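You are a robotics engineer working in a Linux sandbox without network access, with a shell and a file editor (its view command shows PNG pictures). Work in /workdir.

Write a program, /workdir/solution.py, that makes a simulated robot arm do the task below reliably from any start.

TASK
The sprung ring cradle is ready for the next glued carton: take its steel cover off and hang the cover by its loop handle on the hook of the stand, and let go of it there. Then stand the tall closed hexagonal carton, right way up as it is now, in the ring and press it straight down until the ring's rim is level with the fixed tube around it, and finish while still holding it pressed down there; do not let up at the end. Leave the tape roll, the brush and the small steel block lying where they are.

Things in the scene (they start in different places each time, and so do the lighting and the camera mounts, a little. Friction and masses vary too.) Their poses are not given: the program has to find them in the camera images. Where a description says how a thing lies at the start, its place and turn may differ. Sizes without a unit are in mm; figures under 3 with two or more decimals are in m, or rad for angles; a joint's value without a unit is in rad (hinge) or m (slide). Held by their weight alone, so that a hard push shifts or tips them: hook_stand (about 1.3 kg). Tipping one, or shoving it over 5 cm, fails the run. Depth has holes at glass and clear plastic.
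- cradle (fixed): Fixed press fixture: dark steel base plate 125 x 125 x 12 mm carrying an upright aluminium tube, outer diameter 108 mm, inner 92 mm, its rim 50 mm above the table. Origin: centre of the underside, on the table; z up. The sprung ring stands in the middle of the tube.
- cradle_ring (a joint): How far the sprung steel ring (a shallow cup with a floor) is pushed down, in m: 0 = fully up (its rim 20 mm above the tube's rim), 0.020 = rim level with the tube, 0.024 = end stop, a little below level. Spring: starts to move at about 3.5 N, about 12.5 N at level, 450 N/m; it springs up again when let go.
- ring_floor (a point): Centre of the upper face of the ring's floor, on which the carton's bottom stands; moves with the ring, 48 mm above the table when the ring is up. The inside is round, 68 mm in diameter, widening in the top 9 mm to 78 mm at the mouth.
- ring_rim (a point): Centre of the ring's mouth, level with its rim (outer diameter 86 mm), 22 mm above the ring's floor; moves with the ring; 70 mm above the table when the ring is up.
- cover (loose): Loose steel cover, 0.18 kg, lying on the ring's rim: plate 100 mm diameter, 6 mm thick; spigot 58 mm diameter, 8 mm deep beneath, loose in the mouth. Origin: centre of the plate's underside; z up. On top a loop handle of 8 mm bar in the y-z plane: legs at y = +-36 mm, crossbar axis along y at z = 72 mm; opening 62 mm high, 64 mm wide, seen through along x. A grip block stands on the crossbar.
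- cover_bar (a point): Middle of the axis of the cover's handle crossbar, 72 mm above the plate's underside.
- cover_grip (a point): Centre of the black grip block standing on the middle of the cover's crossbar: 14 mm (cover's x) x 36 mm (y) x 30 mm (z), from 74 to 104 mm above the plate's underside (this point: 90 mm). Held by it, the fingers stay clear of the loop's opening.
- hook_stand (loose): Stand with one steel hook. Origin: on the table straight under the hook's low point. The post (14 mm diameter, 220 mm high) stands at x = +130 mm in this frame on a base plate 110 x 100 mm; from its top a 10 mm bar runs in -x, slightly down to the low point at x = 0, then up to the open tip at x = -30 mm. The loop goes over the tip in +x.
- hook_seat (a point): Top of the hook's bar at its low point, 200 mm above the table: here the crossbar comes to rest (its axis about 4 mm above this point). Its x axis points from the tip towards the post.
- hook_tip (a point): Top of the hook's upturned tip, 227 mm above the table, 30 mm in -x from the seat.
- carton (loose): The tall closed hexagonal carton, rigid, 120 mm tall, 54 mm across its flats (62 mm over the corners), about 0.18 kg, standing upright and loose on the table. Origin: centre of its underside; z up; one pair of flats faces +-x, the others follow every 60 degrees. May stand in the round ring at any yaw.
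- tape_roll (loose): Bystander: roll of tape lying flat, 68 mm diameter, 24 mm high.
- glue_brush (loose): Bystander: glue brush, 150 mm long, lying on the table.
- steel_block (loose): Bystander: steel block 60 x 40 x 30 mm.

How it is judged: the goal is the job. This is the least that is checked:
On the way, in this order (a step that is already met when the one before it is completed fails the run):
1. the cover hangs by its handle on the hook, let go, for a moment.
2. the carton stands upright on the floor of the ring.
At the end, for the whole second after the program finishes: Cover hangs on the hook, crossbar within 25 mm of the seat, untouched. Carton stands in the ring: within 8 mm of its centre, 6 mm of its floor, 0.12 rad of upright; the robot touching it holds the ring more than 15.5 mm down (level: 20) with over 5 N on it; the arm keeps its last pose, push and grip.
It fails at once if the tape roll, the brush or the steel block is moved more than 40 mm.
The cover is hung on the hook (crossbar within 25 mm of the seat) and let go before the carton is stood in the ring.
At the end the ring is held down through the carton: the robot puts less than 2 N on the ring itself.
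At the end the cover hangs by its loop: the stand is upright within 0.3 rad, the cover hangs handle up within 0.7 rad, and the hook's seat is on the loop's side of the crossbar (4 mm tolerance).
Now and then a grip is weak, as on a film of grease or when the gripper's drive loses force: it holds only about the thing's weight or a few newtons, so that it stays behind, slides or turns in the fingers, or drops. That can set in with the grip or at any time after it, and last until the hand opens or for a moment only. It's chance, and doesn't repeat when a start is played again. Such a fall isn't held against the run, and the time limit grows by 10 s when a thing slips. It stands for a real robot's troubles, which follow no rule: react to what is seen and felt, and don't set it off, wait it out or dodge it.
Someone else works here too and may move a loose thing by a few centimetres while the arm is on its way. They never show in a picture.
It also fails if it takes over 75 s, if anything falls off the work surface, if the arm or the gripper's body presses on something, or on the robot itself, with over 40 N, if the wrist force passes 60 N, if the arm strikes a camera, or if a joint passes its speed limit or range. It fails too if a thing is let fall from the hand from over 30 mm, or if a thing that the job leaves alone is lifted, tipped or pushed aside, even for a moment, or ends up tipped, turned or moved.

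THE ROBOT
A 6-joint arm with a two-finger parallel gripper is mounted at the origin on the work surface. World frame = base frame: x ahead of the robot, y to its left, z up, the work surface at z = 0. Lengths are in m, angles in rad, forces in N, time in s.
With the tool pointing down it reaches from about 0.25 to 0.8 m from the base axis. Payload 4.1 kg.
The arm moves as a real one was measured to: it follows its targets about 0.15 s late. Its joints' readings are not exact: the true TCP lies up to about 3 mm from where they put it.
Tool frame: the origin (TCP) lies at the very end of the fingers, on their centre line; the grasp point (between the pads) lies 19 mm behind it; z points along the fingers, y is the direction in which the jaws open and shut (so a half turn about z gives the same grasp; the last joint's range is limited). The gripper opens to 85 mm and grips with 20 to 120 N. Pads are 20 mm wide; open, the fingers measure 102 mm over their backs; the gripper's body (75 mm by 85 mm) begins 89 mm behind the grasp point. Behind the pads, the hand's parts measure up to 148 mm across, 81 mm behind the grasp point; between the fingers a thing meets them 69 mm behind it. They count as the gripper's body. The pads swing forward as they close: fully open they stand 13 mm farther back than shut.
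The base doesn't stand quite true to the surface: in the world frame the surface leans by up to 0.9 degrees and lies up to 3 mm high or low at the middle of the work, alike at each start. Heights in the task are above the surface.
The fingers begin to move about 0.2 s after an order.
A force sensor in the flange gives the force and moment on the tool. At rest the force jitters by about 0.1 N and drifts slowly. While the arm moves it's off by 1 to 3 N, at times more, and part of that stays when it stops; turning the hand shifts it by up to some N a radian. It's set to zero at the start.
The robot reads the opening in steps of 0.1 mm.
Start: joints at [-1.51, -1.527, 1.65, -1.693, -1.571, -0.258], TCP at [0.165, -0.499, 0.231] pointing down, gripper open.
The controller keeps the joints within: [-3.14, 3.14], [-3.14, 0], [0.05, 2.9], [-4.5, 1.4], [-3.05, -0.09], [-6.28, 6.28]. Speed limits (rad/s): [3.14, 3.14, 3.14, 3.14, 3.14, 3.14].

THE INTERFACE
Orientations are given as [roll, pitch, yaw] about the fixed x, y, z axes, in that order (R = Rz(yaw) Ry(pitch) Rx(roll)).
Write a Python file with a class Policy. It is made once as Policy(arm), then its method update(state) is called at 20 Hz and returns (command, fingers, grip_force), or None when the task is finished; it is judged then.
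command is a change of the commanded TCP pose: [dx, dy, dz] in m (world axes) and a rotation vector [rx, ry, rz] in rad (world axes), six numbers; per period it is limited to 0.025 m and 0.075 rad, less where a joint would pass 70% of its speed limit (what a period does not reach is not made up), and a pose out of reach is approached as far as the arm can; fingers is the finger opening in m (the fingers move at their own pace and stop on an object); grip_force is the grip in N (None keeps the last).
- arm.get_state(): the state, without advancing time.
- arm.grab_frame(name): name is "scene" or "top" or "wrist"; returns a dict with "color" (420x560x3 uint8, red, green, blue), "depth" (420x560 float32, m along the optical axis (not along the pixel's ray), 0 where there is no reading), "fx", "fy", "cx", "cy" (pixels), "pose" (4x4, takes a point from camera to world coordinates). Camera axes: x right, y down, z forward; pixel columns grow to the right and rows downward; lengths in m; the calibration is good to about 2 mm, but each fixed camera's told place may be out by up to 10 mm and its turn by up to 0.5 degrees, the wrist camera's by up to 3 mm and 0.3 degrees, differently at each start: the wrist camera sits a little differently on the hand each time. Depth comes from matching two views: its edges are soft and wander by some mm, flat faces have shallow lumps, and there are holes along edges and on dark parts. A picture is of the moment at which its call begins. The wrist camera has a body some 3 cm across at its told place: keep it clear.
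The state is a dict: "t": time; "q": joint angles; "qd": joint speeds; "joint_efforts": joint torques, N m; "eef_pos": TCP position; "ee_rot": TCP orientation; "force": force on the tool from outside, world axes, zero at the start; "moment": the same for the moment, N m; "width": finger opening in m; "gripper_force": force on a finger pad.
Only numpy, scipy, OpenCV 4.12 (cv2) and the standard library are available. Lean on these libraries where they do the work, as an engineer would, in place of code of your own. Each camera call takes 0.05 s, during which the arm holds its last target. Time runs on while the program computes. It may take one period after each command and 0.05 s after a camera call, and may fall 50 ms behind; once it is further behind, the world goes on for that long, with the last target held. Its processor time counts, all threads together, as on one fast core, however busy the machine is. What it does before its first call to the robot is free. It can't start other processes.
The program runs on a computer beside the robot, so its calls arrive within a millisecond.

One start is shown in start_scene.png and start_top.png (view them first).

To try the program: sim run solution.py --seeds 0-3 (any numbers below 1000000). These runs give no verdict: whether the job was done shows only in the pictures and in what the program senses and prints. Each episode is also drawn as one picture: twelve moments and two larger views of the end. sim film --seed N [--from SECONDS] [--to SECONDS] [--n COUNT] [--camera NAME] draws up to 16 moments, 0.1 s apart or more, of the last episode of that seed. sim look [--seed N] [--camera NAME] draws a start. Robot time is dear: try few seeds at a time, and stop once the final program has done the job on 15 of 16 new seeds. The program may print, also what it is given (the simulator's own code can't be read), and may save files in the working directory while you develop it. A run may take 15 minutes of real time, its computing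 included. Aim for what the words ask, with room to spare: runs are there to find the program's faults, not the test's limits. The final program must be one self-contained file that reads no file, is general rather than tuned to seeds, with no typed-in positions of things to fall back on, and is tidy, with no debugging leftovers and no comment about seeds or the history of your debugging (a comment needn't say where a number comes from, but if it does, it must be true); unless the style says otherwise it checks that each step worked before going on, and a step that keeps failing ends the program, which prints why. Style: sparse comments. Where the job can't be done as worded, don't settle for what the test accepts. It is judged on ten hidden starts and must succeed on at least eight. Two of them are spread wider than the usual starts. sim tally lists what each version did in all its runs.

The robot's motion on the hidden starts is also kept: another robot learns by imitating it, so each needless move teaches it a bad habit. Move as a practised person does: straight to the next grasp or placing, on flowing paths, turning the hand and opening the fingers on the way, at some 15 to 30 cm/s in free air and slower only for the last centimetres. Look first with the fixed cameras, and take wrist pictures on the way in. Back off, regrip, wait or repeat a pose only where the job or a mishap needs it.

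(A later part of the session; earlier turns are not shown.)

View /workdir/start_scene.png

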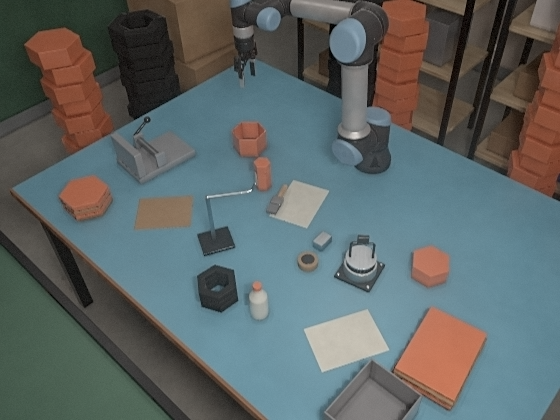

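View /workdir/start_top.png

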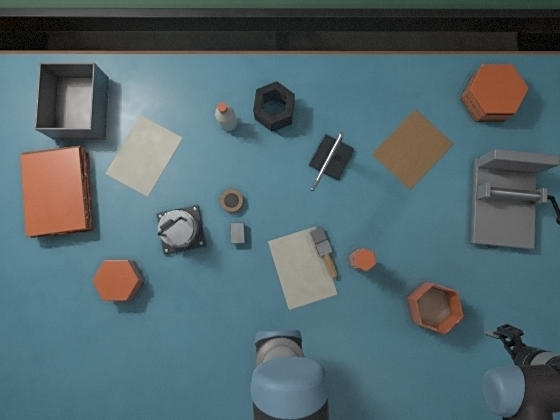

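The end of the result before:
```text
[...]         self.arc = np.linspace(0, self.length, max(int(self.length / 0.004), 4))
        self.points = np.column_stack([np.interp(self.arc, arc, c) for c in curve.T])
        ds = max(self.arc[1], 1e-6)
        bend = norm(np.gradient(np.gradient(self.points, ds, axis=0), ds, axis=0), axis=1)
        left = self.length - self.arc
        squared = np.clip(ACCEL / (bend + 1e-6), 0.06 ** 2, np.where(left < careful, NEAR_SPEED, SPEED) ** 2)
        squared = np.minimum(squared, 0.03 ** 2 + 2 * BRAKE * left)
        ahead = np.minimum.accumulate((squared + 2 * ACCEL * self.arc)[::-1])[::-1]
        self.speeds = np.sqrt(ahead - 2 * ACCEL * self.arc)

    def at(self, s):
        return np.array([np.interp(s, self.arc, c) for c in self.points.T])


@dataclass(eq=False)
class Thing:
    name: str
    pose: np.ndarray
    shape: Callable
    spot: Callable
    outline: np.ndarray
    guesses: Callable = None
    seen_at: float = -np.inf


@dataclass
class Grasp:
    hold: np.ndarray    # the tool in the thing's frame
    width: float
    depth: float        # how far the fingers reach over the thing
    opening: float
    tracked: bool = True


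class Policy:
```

```bash
cd /workdir; cat solution.py
```

```bash
cd /workdir; cat dev/ends.py; ls; sim --help 2>&1 | head -30
```

```text
"""Hang the cradle's cover on the hook, then stand the carton in the ring and hold it pressed."""
import itertools
from dataclasses import dataclass
from typing import Callable

import cv2
import numpy as np
from scipy import ndimage
from scipy.interpolate import BSpline
from scipy.optimize import least_squares
from scipy.spatial import cKDTree
from scipy.spatial.transform import Rotation

norm, inv = np.linalg.norm, np.linalg.inv

PERIOD = 0.05
SPEED, NEAR_SPEED, ACCEL, BRAKE, TURN_RATE = 0.27, 0.13, 0.6, 0.3, 0.9
OPEN, GRIP = 0.085, 60.0
TRIES = 8
LYING = 0.7    # tilt from which a thing counts as fallen over
JOINT_STEP = 0.1    # rad per period, just short of where the controller would clip a command
# Denavit-Hartenberg d, a and alpha of the arm's first five links.
LINKS = [(0.1625, 0, np.pi / 2), (0, -0.425, 0), (0, -0.3922, 0), (0.1333, 0, np.pi / 2), (0.0997, 0, -np.pi / 2)]
UP = np.array([0.0, 0.0, 1.0])
DOWN = np.diag([1.0, -1.0, -1.0, 1.0])

BLOCK_WIDTH, BAR_HEIGHT, COVER_GRASP = 0.036, 0.072, 0.079
HOOK_AXIS = np.array([[-0.030, 0, 0.222], [-0.019, 0, 0.197], [0, 0, 0.195], [0.130, 0, 0.217]])
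BAR_THREADING, BAR_SEATED = 0.243, 0.206
CARTON_WIDTH, CARTON_HEIGHT, CARTON_GRASP, LID_SEAM = 0.054, 0.120, 0.075, 0.089
RING_RIM, RING_FLOOR, STROKE = 0.070, 0.048, 0.020


class Mishap(Exception):
    """A step went wrong and may be tried again."""


class Blocked(Mishap):
    """The hand cannot go on along its path."""


class Slipping(Mishap):
    """The load is still in the hand, but not held firmly."""


class Failure(Exception):
    """The job cannot be finished."""


# Geometry

def pose(xyz=(0, 0, 0), yaw=0.0, pitch=0.0, roll=0.0):
    T = np.eye(4)
    T[:3, :3] = Rotation.from_euler("xyz", [roll, pitch, yaw]).as_matrix()
    T[:3, 3] = xyz
    return T


def apply(T, points):
    return np.asarray(points) @ T[:3, :3].T + T[:3, 3]


def yaw_of(T):
    return np.arctan2(-T[0, 1], T[1, 1])


def tilt_of(T):
    return np.arccos(np.clip(T[2, 2], -1, 1))


def levelled(T):
    return pose(T[:3, 3], yaw_of(T)) if tilt_of(T) < 0.06 else T


def turn_between(A, B):
    return Rotation.from_matrix(B[:3, :3] @ A[:3, :3].T).as_rotvec()


def limited(vector, size):
    return vector * min(1.0, size / max(norm(vector), 1e-12))


def main_axis(points):
    return np.linalg.eigh(np.cov(points.T))[1][:, -1]


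def jacobian(q, tcp):
    frames = [pose(yaw=np.pi)]
    for angle, (d, a, alpha) in zip(q, LINKS):
        frames.append(frames[-1] @ pose(d * UP, angle) @ pose([a, 0, 0], roll=alpha))
    axes, origins = np.array(frames)[:, :3, 2], np.array(frames)[:, :3, 3]
    return np.c_[np.cross(axes, tcp - origins), axes].T


# Signed distances to the things, each in its own frame

def solid(*sides):
    sides = np.array(sides)
    return norm(np.maximum(sides, 0), axis=0) + np.minimum(sides.max(0), 0)


def span(x, low, high):
    return np.maximum(low - x, x - high)


def rod(p, a, b, radius):
    axis = np.subtract(b, a)
    along = np.clip((p - a) @ axis / (axis @ axis), 0, 1)
    return norm(p - a - along[:, None] * axis, axis=1) - radius


def cover_shape(p, underside=0.0):
    x, y, z = abs(p[:, 0]), abs(p[:, 1]), p[:, 2]
    r = np.hypot(x, y)
    loop = solid(y - 0.036, span(z, -1, BAR_HEIGHT))
    return np.min([solid(r - 0.050, span(z, underside, 0.006)),
                   solid(r - 0.029, span(z, -0.008, 0)),
                   np.sqrt(x ** 2 + loop ** 2 + np.minimum(z - 0.004, 0) ** 2) - 0.004,
                   solid(x - 0.007, y - BLOCK_WIDTH / 2, span(z, 0.074, 0.104))], axis=0)


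def cover_from_above(p):
    """With a bottomless plate a fit cannot take the top face for the underside."""
    return cover_shape(p, underside=-1.0)


def carton_shape(p):
    """The frame used here has a corner along x, so that jaws along y meet two flats."""
    x, y = abs(p[:, 0]), abs(p[:, 1])
    return solid(np.maximum(y, 0.866 * x + 0.5 * y) - CARTON_WIDTH / 2,
                 span(p[:, 2], 0, CARTON_HEIGHT))


def hook_shape(p):
    bars = [rod(p, a, b, 0.005) for a, b in zip(HOOK_AXIS, HOOK_AXIS[1:])]
    return np.min(bars + [rod(p, HOOK_AXIS[-1], HOOK_AXIS[-1] * [1, 1, 0], 0.007)], axis=0)


def cradle_shape(p):
    r, z = np.hypot(p[:, 0], p[:, 1]), p[:, 2]
    bore = np.interp(z, [RING_RIM - 0.009, RING_RIM], [0.034, 0.039])
    return np.min([solid(span(r, 0.046, 0.054), z - 0.050),
                   solid(span(r, bore, 0.043), z - RING_RIM),
                   solid(r - 0.043, z - RING_FLOOR)], axis=0)


# The motions that a fit may use, of x, y, z, roll, pitch, yaw.
LENGTHWISE, SHIFT, SLIP, UPRIGHT, FREE = [0, 2], [0, 1, 2], [0, 2, 4], [0, 1, 2, 5], [0, 1, 2, 3, 4, 5]


def fit(shape, points, guess, axes, scales=(0.005, 0.0012)):
    """Pose that lays the shape on the points, and the share of the points that it explains."""
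    local = apply(inv(guess), points[::len(points) // 400 + 1])
    pivot = local.mean(0)

    def motion(values):
        twist = np.zeros(6)
        twist[axes] = values
        T = np.eye(4)
        T[:3, :3] = cv2.Rodrigues(twist[3:] / 0.05)[0]
        T[:3, 3] = twist[:3] + pivot - T[:3, :3] @ pivot
        return T

    def residuals(values):
        return np.r_[shape(apply(motion(values), local)), 0.05 * values]

    values = np.zeros(len(axes))
    for scale in scales:
        result = least_squares(residuals, values, loss="cauchy", f_scale=scale, x_scale=0.01,
                               max_nfev=10, ftol=2e-3)
        values = result.x
    return guess @ inv(motion(values)), np.mean(abs(result.fun) < 0.003)


# Perception

class View:
    """One picture as world points, with their heights above the work surface."""

    def __init__(self, frame, stride=1):
        self.frame = frame
        self.eye = frame["pose"][:3, 3]
        depth = frame["depth"][::stride, ::stride]
        v, u = np.indices(depth.shape, np.float32) * stride
        rays = np.dstack([(u - frame["cx"]) / frame["fx"], (v - frame["cy"]) / frame["fy"],
                          np.ones_like(u)])
        self.rays = cv2.transform(rays, frame["pose"][:3, :3])
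        self.points = self.eye + self.rays * depth[..., None]
        self.valid = depth > 0
        step = cv2.morphologyEx(depth, cv2.MORPH_GRADIENT, np.ones((3, 3), np.uint8))
        self.solid = self.valid & (step < 0.03)
        self.hsv = cv2.cvtColor(frame["color"][::stride, ::stride].copy(), cv2.COLOR_RGB2HSV)
        self.orange = ((self.hsv[..., 0] < 16) | (self.hsv[..., 0] > 175)) & (self.hsv[..., 1] > 50)
        self.plane = self.fit_surface()
        self.height = self.points @ np.r_[-self.plane[:2], 1] - self.plane[2]

    def fit_surface(self):
        p = self.points[::5, ::5][self.valid[::5, ::5]]
        p = p[norm(p[:, :2], axis=1) < 0.95]
        terms, plane = np.c_[p[:, :2], np.ones(len(p))], np.zeros(3)
        for band in (0.03, 0.012, 0.007, 0.005):
            near = abs(terms @ plane - p[:, 2]) < band
            if near.sum() > 100:
                plane = np.linalg.lstsq(terms[near], p[near, 2], rcond=None)[0]
        return plane

    def surface(self, xy):
        return xy @ self.plane[:2] + self.plane[2]

    def at_height(self, mask, height):
        rays, normal = self.rays[mask], np.r_[-self.plane[:2], 1]
        reach = (height + self.plane[2] - self.eye @ normal) / (rays @ normal)
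        return (self.eye + rays * reach[:, None])[:, :2]


def project(frame, points):
    x, y, z = np.moveaxis(apply(inv(frame["pose"]), points), -1, 0)
    return x / z * frame["fx"] + frame["cx"], y / z * frame["fy"] + frame["cy"], z


def sample(frame, image, points):
    u, v, _ = project(frame, points)
    return cv2.remap(image, u.astype(np.float32), v.astype(np.float32), cv2.INTER_LINEAR)


def best(candidates, worst_cost, name):
    cost, found = min(candidates, key=lambda c: c[0], default=(np.inf, None))
    if cost > worst_cost:
        raise Failure(f"the {name} is not to be seen")
    return found


def in_reach(xy):
    return abs(norm(xy, axis=-1) - 0.55) < 0.33


def round_spots(view, mask, height):
    """The largest discs that fit into the mask: their pixels with depth, centres and radii."""
    mask = cv2.morphologyEx((mask & view.valid).astype(np.uint8), cv2.MORPH_CLOSE, np.ones((9, 9)))
    inside = cv2.GaussianBlur(cv2.distanceTransform(mask, cv2.DIST_L2, 5), (0, 0), 1)
    peaks = (inside > 4) & (inside < 30) & (inside == cv2.dilate(inside, np.ones((15, 15))))
    for (v, u), xy in zip(np.argwhere(peaks), view.at_height(peaks, height)):
        if in_reach(xy):
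            spot = cv2.circle(np.zeros_like(mask), (int(u), int(v)), int(inside[v, u]), 1, -1) > 0
            yield spot & view.valid, xy, (inside[v, u] + 1) * (view.eye[2] - height) / view.frame["fx"]


def survey_carton(view):
    found = []
    for spot, xy, radius in round_spots(view, view.orange & (view.height > 0.1), CARTON_HEIGHT):
        cost = abs(radius - 0.027) / 0.01 + abs(np.median(view.height[spot]) - CARTON_HEIGHT) / 0.03
        found.append((cost, pose([*xy, 0])))
    return best(found, 1.3, "carton")


def survey_cover(view):
    plate = RING_RIM + 0.006
    handles = (view.height > 0.11) | ~view.valid
    handles = view.at_height(ndimage.binary_opening(handles, np.ones((2, 2))), RING_RIM + BAR_HEIGHT)
    found = []
    for spot, xy, radius in round_spots(view, ~view.orange & (view.height > 0.055), plate):
        bar = handles[norm(handles - xy, axis=1) < 0.042]
        if len(bar) > 10:
            cost = abs(radius - 0.05) / 0.015 + abs(np.median(view.height[spot]) - plate) / 0.02
            cost += 2 * max(0, 1 - np.median(view.hsv[spot, 2]) / 70)
            x, y = main_axis(bar)
            found.append((cost, pose([*xy, RING_RIM], np.arctan2(-x, y))))
    return best(found, 1.3, "cover")


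def survey_hook(view, side_view):
    """From afar the thin bar is a line of depth holes that ends over a dark plate."""
    def thin_parts(v):
        return cv2.GaussianBlur((~v.valid | (abs(v.height - 0.2) < 0.05)).astype(np.float32), (0, 0), 1)

    thin, side_thin = thin_parts(view), thin_parts(side_view)
    low = view.valid & (abs(view.height) < 0.06)
    dark = (low & (view.hsv[..., 1] < 70)) * np.where(view.hsv[..., 2] < 130, 1, 0.5)
    low, dark = (cv2.blur(mask.astype(np.float32), (3, 3)) for mask in (low, dark))
    x = np.linspace(-0.025, 0.13, 9)
    bar = np.c_[x, 0 * x, np.interp(x, HOOK_AXIS[:, 0], HOOK_AXIS[:, 2])]
    beside = np.r_[bar[:5] + [0, 0.025, 0], bar[:5] - [0, 0.025, 0], [[-0.048, 0, 0.222], [-0.06, 0, 0.222]]]
    base = np.array([[x, y, 0.01] for x in (0.09, 0.13, 0.17) for y in (-0.038, 0.038)])
    post = np.linspace([0.13, 0, 0.1], [0.13, 0, 0.2], 6)
    camera_errors = np.mgrid[-3:4, -3:4, 0:1].reshape(3, -1, 1).transpose(1, 2, 0) * 0.009
    posts = view.at_height(thin > 0.8, HOOK_AXIS[-1, 2])
    posts = np.unique(np.round(posts[in_reach(0.9 * posts)] / 0.008), axis=0) * 0.008
    found = []
    for yaw in np.arange(-np.pi, np.pi, 0.1) if len(posts) else ():
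        turn = pose(yaw=yaw)
        seats = posts - apply(turn, HOOK_AXIS[-1])[:2]
        seats = np.c_[seats, view.surface(seats)]
        score = sum(weight * sample(view.frame, image, seats[:, None] + apply(turn, p)).mean(1)
                    for weight, image, p in ((2, thin, bar), (1, low, beside), (1, dark, base), (0.5, thin, post)))
        T = pose(seats[score.argmax()] * [1, 1, 0], yaw)
        from_side = sample(side_view.frame, side_thin, apply(T, np.r_[bar, post]) + camera_errors).mean(1).max()
        found.append((-score.max() - 2 * from_side, T))
    return best(found, -3.8, "hook stand")


class CloseView:
    """A wrist picture: the points that stand above the surface, without the hand's own."""

    def __init__(self, frame, tool, width, camera_offset):
        self.frame = frame = dict(frame, pose=pose(tool[:3, 1] * camera_offset) @ frame["pose"])
        self.tool = tool
        view = View(frame, 2)
        keep = view.solid & (view.height > 0.008)
        x, y, z = apply(inv(tool), view.points[keep]).T
        fingers = (abs(x) < 0.017) & (z < 0.004) & (abs(abs(y) - width / 2 - 0.008) < 0.011)
        body = (z < -0.062) & (abs(x) < 0.045) & (abs(y) < 0.085)
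        keep[keep] = ~(fingers | body)
        self.points, self.height, self.orange = view.points[keep], view.height[keep], view.orange[keep]
        self.surface = view.surface

    def sees(self, points, distance):
        u, v, z = project(self.frame, points)
        return bool(np.all((z > 0.05) & (z < distance) & (abs(u - 280) < 275) & (abs(v - 150) < 148)))

    def on(self, shape, T, margin):
        mask = norm(self.points - T[:3, 3], axis=1) < 0.3
        mask[mask] = shape(apply(inv(T), self.points[mask])) < margin
        return mask

    def drop(self, mask):
        self.points, self.height, self.orange = self.points[~mask], self.height[~mask], self.orange[~mask]


def disc(radius, z, count=13):
    x, y = np.mgrid[-1:1:count * 1j, -1:1:count * 1j].reshape(2, -1)
    return np.c_[radius * x, radius * y, 0 * x + z][np.hypot(x, y) <= 1]


def refit(view, shape, guess, axes, margin, share=0.7, model=None):
    points = view.points[view.on(shape, guess, margin)]
    if len(points) < 60:
        return None
    T, explained = fit(model or shape, points, guess, axes)
    return T if explained > share else None


def hexagon_yaw(points):
    return np.angle(np.sum(((points - points.mean(0)) @ [1, 1j, 0]) ** 6)) / 6


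def spot_cover(view, last):
    if not view.sees(apply(last, np.r_[disc(0.05, 0, 3), [[0, 0, 0.104]]]), 0.5):
        return None
    x, y, z = apply(inv(last), view.points).T
    handle = np.c_[x, y][(np.hypot(x, y) < 0.07) & (abs(z - 0.085) < 0.03) & ~view.orange]
    if len(handle) < 25:
        return None
    bar = main_axis(handle)
    guess = last @ pose([*np.median(handle, axis=0), 0], np.arctan(-bar[0] / bar[1]))
    rough = refit(view, cover_shape, guess, UPRIGHT, 0.014, 0.5, cover_from_above)
    return None if rough is None else refit(view, cover_shape, rough, FREE, 0.006, 0.7, cover_from_above)


def spot_carton(view, last):
    p = apply(inv(last), view.points) - CARTON_HEIGHT * UP
    level = (norm(p[:, :2], axis=1) < 0.1) & (abs(p[:, 2]) < 0.014)
    top = p[level & view.orange]
    for _ in range(3):
        if len(top) < 80:
            return None
        centre, z = np.median(top[:, :2], axis=0), np.percentile(top[:, 2], 65)
        top = p[level & (norm(p[:, :2] - centre, axis=1) < 0.042) & (abs(p[:, 2] - z) < 0.003)]
    if len(top) < 80 or not 0.026 < np.percentile(norm(top - top.mean(0), axis=1), 98) < 0.037:
        return None
    guess = last @ pose(top.mean(0), hexagon_yaw(top))
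    if not view.sees(apply(guess, disc(0.036, CARTON_HEIGHT, 3)), 0.5):
        return None
    return refit(view, carton_shape, guess, UPRIGHT, 0.008)


def spot_hook(view, last):
    points = view.points[view.on(hook_shape, last, 0.08) & (abs(view.height - 0.213) < 0.018), :2]
    if len(points) < 60:
        return None
    axis, centre = cv2.fitLine(points.astype(np.float32), cv2.DIST_HUBER, 0.004, 1e-4, 1e-3).reshape(2, 2)
< truncated lines 381-848 >
...{thing.name}")
        self.picked_at = thing.pose[:3, 3].copy()
        if self.state["gripper_force"] < 0.3 * GRIP:
            raise Mishap(f"the grip on the {thing.name} is weak")
        self.held, self.grasp, self.in_hand = thing, grasp, inv(grasp.hold)
        self.slides = [0.0, 0.0]
        self.way_out = [0.6 * grasp.depth * UP, (grasp.depth + 0.03) * UP]
        self.force_level = self.state["force"].copy()

    def release(self, opening):
        self.fingers, self.held = opening, None
        for _ in range(25):
            yield from self.wait(PERIOD)
            if self.state["width"] > opening - 0.01:
                self.force_level = self.state["force"].copy()
                return
        raise Mishap("the fingers did not open")

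    def bring(self, T, places):
        """The aim that takes the load's origin through the places, turned as T is."""
        hand = T @ inv(self.in_hand)
        way = np.asarray(places) + hand[:3, 3] - T[:3, 3]
        hand[:3, 3] = way[-1]
        return hand, way[:-1]

    # The cover

    def off_seat(self):
        return norm(apply(self.cover.pose, BAR_HEIGHT * UP) - apply(self.hook.pose, 0.204 * UP))

    def fetch_cover(self):
        cover = self.cover
        if cover.pose[:2, 1] @ self.hook.pose[:2, 1] < 0:
            cover.pose = cover.pose @ pose(yaw=np.pi)
        holds = [pose((COVER_GRASP + 0.008 * abs(lean)) * UP, pitch=lean) @ DOWN for lean in (0, -0.4, 0.4, -0.7, 0.7)]
        hold = holds[self.easiest([cover.pose @ hold for hold in holds], self.obstacles(cover))]
        yield from self.fetch(cover, Grasp(hold, BLOCK_WIDTH, depth=0.025, opening=0.07))
        if self.ring.seen_at < 0 and norm(self.picked_at - apply(self.ring.pose, RING_RIM * UP)) < 0.035:
            # The cover's true place also tells how far the top camera is off.
            correction = pose(self.picked_at - apply(self.ring.pose, RING_RIM * UP))
            for thing in (self.ring, self.hook, self.carton):
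                if thing.seen_at < 0:
                    thing.pose = correction @ thing.pose

    def on_hook(self):
        x, y, z = apply(inv(self.hook.pose) @ self.cover.pose, BAR_HEIGHT * UP)
        return -0.02 < x < 0.1 and abs(y) < 0.036 and 0.185 < z < 0.23

    def hang_cover(self):
        def through(*bar):
            return lambda: self.bring(self.hook.pose, apply(self.hook.pose, bar) - BAR_HEIGHT * UP)

        if not self.held:
            if self.off_seat() < 0.015:
                return
            yield from self.fetch_cover()
        seat = [0, 0, BAR_SEATED]
        try:
            if self.on_hook():
                self.way_out = []
                yield from self.travel(through([0.002, 0, BAR_SEATED + 0.022]), straight=True)
                yield from self.travel(through(seat), straight=True)
            else:
                line = [[x, 0, BAR_THREADING] for x in (-0.1, -0.05, 0.002)]
                yield from self.travel(through(*line, seat), self.hook, gate=0.075)
        except Blocked:
            self.cover.pose = self.tool() @ self.in_hand
            if self.off_seat() > 0.012:
                raise
        self.cover.pose = self.target @ self.in_hand
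        yield from self.release(0.064)
        self.way_out = [0.025 * UP, 0.055 * UP]
        view = self.look()
        T = refit(view, cover_shape, self.cover.pose, FREE, 0.02, 0.55, cover_from_above)
        if T is not None:
            self.cover.pose = T
        view.drop(view.on(cover_shape, self.cover.pose, 0.01))
        self.watch(self.hook, view)
        if T is None or self.off_seat() > 0.011:
            raise Mishap("the cover does not hang in the middle of the seat")

    # The carton

    def fetch_carton(self):
        def spot(view, last):
            T = spot_carton(view, last)
            return None if T is None else face(T)

        def face(T):
            turns = [T @ pose(yaw=k * np.pi / 3) for k in range(6)]
            turns.sort(key=lambda turned: norm(turn_between(turned, self.carton.pose)))
            if self.carton.seen_at > began:
                return turns[0]
            return turns[self.easiest([levelled(turned) @ hold for turned in turns], self.obstacles(self.carton))]

        hold, began = pose(CARTON_GRASP * UP) @ DOWN, self.state["t"]
        if self.carton.seen_at < 0:
            self.carton.pose = pose(self.carton.pose[:3, 3], yaw_of(self.target @ DOWN))
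        else:
            self.carton.pose = face(self.carton.pose)
        yield from self.fetch(self.carton, Grasp(hold, CARTON_WIDTH, CARTON_HEIGHT - CARTON_GRASP, OPEN), spot)

    def in_ring(self):
        x, y, z = apply(inv(self.ring.pose), self.carton.pose[:3, 3])
        return np.hypot(x, y) < 0.007 and z < RING_FLOOR + 0.013 and tilt_of(self.carton.pose) < 0.08

    def press_carton(self):
        def aim():
            heights = [RING_RIM + 0.04, RING_RIM + 0.008, RING_FLOOR + 0.01]
            return self.bring(pose(yaw=yaw), apply(self.ring.pose, np.outer(heights, UP)))

        if not self.held:
            yield from self.fetch_carton()
        if not self.in_ring():
            yaws = yaw_of(self.target @ DOWN) + np.linspace(-1.2, 1.2, 9)
            pressed = self.ring.pose[:3, 3] + (RING_FLOOR - STROKE + CARTON_GRASP) * UP
            yaw = yaws[self.easiest([pose(pressed, yaw) @ DOWN for yaw in yaws], self.obstacles(self.ring))]
            yield from self.travel(aim, self.ring, gate=0.02)
        self.way_out = []
        yield from self.press()

    def press(self):
        def depth(tool):
            return self.ring.pose[2, 3] + RING_FLOOR - (tool @ self.in_hand)[2, 3]

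        steady = 0
        for tick in range(80):
            looked = tick % 5 == 4
            if looked:
                self.look()
            self.check_grip()
            push = self.state["force"] - self.free_force
            spring = np.interp(depth(self.tool()), [-0.003, -0.001, STROKE], [0, 3.5, 12.5])
            if push[2] > spring + 6 or norm(push[:2]) > 20:
                yield from self.stop("the carton jams in the ring")
            if self.slides[-1] < -0.012 or self.state["gripper_force"] < 0.25 * GRIP:
                break
            to_go = STROKE - depth(self.target)
            steady = steady + 1 if to_go < 0.0005 else 0
            if looked and steady > 5:
                if self.in_ring() and abs(depth(self.tool()) - STROKE) < 0.0015 and push[2] > 7:
                    return
                break
            give = limited(push * [1, 1, 0], max(norm(push[:2]) - 4, 0))
            yield self.command(limited(4e-5 * give, 0.0004) - np.clip(to_go, 0, 0.002) * UP)
        # The spring is let up first, or it would throw the carton.
        self.look()
        for _ in range(int(depth(self.target) / 0.002)):
            yield self.command(0.002 * UP)
        self.held, self.picked_at = None, apply(self.ring.pose, RING_FLOOR * UP)
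        self.carton.pose = pose(self.picked_at, yaw_of(self.carton.pose))
        raise Mishap("the carton slid in the fingers and did not press the ring level")

    # Recovery

    def recover(self, thing, trouble):
        if isinstance(trouble, Slipping):
            yield from self.put_down(thing)
        if not self.held:
            yield from self.release(OPEN)
        if isinstance(trouble, Blocked):
            yield from self.wait(0.1)
            yield from self.back_off(0.07)
        if not self.held:
            yield from self.find(thing)
            for _ in range(2):
                if tilt_of(thing.pose) > LYING:
                    yield from self.stand_up(thing)
            if tilt_of(thing.pose) > LYING:
                raise Mishap(f"the {thing.name} still lies on its side")

    def surroundings(self, view, thing):
        """The obstacles around the thing, with the small ones that only the wrist camera makes out."""
        others = ~view.on(thing.shape, thing.pose, 0.012)
        return HeightMap(np.c_[view.points[:, :2], view.height][others], self.obstacles(thing).heights)

    def free_place(self, view, obstacles, near, radius=0.075):
        """The nearest bare spot of the surface."""
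        x, y = np.mgrid[-0.2:0.2:21j, -0.2:0.2:21j].reshape(2, -1)
        spots = near * [1, 1, 0] + np.c_[x, y, 0 * x]
        taken = obstacles.intrusion(spots, [(radius, 0.0)]) > 0
        awkward = np.maximum(abs(norm(spots, axis=1) - 0.5) - 0.14, 0)
        xy = spots[np.argmin(np.hypot(x, y) + taken + 2 * awkward), :2]
        return np.r_[xy, view.surface(xy) + 0.001]

    def put_down(self, thing):
        """Back where it was picked up if that is close by, or else on the nearest bare spot."""
        view = self.look()
        self.way_out = []
        upright = pose(yaw=yaw_of(thing.pose))
        carried = norm(thing.pose[:2, 3] - self.picked_at[:2])
        below = carried < 0.004
        if carried < 0.05:
            place = self.picked_at
        else:
            place = self.free_place(view, self.surroundings(view, thing), self.target[:3, 3] + 0.1 * self.velocity)
            place = place - thing.outline[:, 2].min() * UP
        if below:
            self.velocity = np.zeros(3)
        if not below or thing.pose[2, 3] - place[2] > 0.003:
            way = place + np.outer([0.04, 0.015, 0], UP)
            try:
                yield from self.travel(lambda: self.bring(upright, way), straight=below)
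            except Blocked:
                if (self.tool() @ self.in_hand)[2, 3] - place[2] > 0.015:
                    raise
        self.picked_at, thing.pose, self.held = place, pose(place) @ upright, None

    def find(self, thing, from_here=True):
        """Look for the thing from where the hand is, then from higher up and from either side."""
        place, hand = thing.pose[:3, 3] * [1, 1, 0], pose(yaw=yaw_of(self.target @ DOWN)) @ DOWN
        for ahead in (None, -0.03, -0.2, 0.12)[not from_here:]:
            if ahead is not None:
                lookout = pose(place + ahead * hand[:3, 0] + 0.27 * UP) @ hand
                self.way_out = [0.025 * UP, 0.05 * UP] if self.target[2, 3] < 0.24 else []
                yield from self.travel(lambda: (lookout, []))
                yield from self.wait(0.45)
                self.target = self.tool()
            view = self.look()
            if ahead is None and norm(thing.pose[:3, 3] - self.picked_at) < 0.01 and tilt_of(thing.pose) < LYING:
                self.watch(thing, view)
                if thing.seen_at == self.state["t"]:
                    return
            floor = self.clutter.grown(0.025)[self.clutter.cells(view.points)]
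            known = (floor > 0) & (view.height < floor + 0.015)
            for other in self.things:
                if other is not thing:
                    vague = other.seen_at < 0 and other is not self.ring
                    known |= view.on(other.shape, other.pose, 0.025 if vague else 0.005)
            view.drop(known)
            T = spot_fallen(view, thing, view.orange == (thing is self.carton))
            if T is None:
                continue
            outline = apply(T, thing.outline)
            sunk = np.min(outline[:, 2] - view.surface(outline[:, :2])) < -0.01
            if sunk or (tilt_of(T) > LYING and not view.sees(outline, 0.6)):
                continue
            yield from self.wait(0.15)
            again = self.look()
            if again.on(thing.shape, T, 0.003).sum() < 0.7 * view.on(thing.shape, T, 0.003).sum():
                continue
            thing.pose = lid_first(view, T) if thing is self.carton and tilt_of(T) > LYING else T
            thing.seen_at = self.state["t"]
            if thing is self.cover and self.on_hook():
                self.way_out = [0.025 * UP, 0.055 * UP]
            return
        raise Mishap(f"the {thing.name} is not to be found")

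    def lying_grasps(self, thing):
        """In order of preference: tool poses on the lying thing, the grip's sizes, and how far to turn it up."""
        def both_ways(hands):
            return [hand @ pose(yaw=flip) for hand in hands for flip in (0, np.pi)]

        lying = lying_frame(thing.pose)
        if thing is self.cover:
            # By the raised rim of the plate, and past the balance: it settles as the fingers open.
            hands = [lying @ pose(yaw=round_rim) @ pose([0.034, 0, 0.003], pitch=-np.pi / 2) @ pose(yaw=np.pi / 2)
                     for round_rim in (0, -0.4, 0.4, -0.75, 0.75)]
            yield both_ways(hands), (0.006, 0.02, 0.05), tilt_of(lying) - 0.68
            return
        for leans, angle in (((0.8, 0.6), tilt_of(lying)), ((0, -0.35), 0.0)):
            hands = [lying @ pose([-0.012, 0, z], pitch=np.pi / 2 - lean) @ DOWN
                     for z in (0.058, 0.075, 0.042) for lean in leans]
            yield both_ways(hands), (0.058, 0.05, OPEN), angle

    def stand_up(self, thing):
        """Turn a lying thing upright, or, where the hand has no room for that, lay it where it has."""
        def spot(view, last):
            return refit(view, thing.shape, last, FREE, 0.008)

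        view = self.look()
        obstacles = self.surroundings(view, thing)
        righting = None
        for hands, sizes, angle in self.lying_grasps(thing):
            hand = hands[self.easiest(hands, obstacles)]
            hold = inv(thing.pose) @ hand
            righting = hold if righting is None else righting
            if obstacles.crowding([hand], 0.01)[0] < 0.02:
                break
        else:
            raise Failure(f"there is no room to grip the fallen {thing.name}")
        yield from self.fetch(thing, Grasp(hold, *sizes, tracked=False), spot)

        place = self.free_place(view, obstacles, hand[:3, 3], 0.075 if angle else 0.1) + 0.006 * UP
        heading = np.arctan2(thing.pose[1, 2], thing.pose[0, 2])
        turned = pose(yaw=heading, pitch=-angle) @ pose(yaw=-heading) @ thing.pose
        turned[:3, 3] = 0
        outline = apply(turned, thing.outline)
        turned[:3, 3] = -np.r_[outline[:, :2].mean(0), outline[:, 2].min()]
        ends = [pose(place, yaw) @ turned for yaw in np.linspace(-2, 2, 9)]
        end = ends[self.easiest([end @ righting for end in ends], obstacles)]
        lowered = end @ hold
        raised = pose((max(self.target[2, 3] - lowered[2, 3], 0) + 0.1) * UP) @ lowered
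        try:
            yield from self.travel(lambda: (raised, [raised[:3, 3] + 0.001 * UP]))
            yield from self.travel(lambda: (lowered, []), gate=0.04, straight=True)
        except Blocked:
            if norm(self.state["eef_pos"] - lowered[:3, 3]) > 0.02:
                raise Failure(f"the hand ran into something with the fallen {thing.name}") from None
        yield from self.release(min(self.grasp.opening + 0.01, OPEN))
        away = self.target @ pose([0, 0, -0.08])
        yield from self.travel(lambda: (away, []), straight=True)
        thing.pose = end
        yield from self.find(thing, from_here=False)
```

```text
import cv2,sys,glob,os,numpy as np
from v import tile
ims=[]
for s in sys.argv[1:]:
    im=cv2.imread(max(glob.glob(f'/workdir/pics/film_*_{s}.png'),key=os.path.getmtime))[675:]
    im=np.hstack([im[100:380,190:440],im[60:340,620:1180]]); cv2.putText(im,s,(5,20),0,.7,(0,255,255),2); ims.append(im)
cv2.imwrite('/workdir/pics/d.png',tile(ims,2))
data
dev
pics
solution.py
start_scene.png
start_top.png
usage: sim [-h] {run,look,film,tally} ...

positional arguments:
  {run,look,film,tally}

options:
  -h, --help            show this help message and exit
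```

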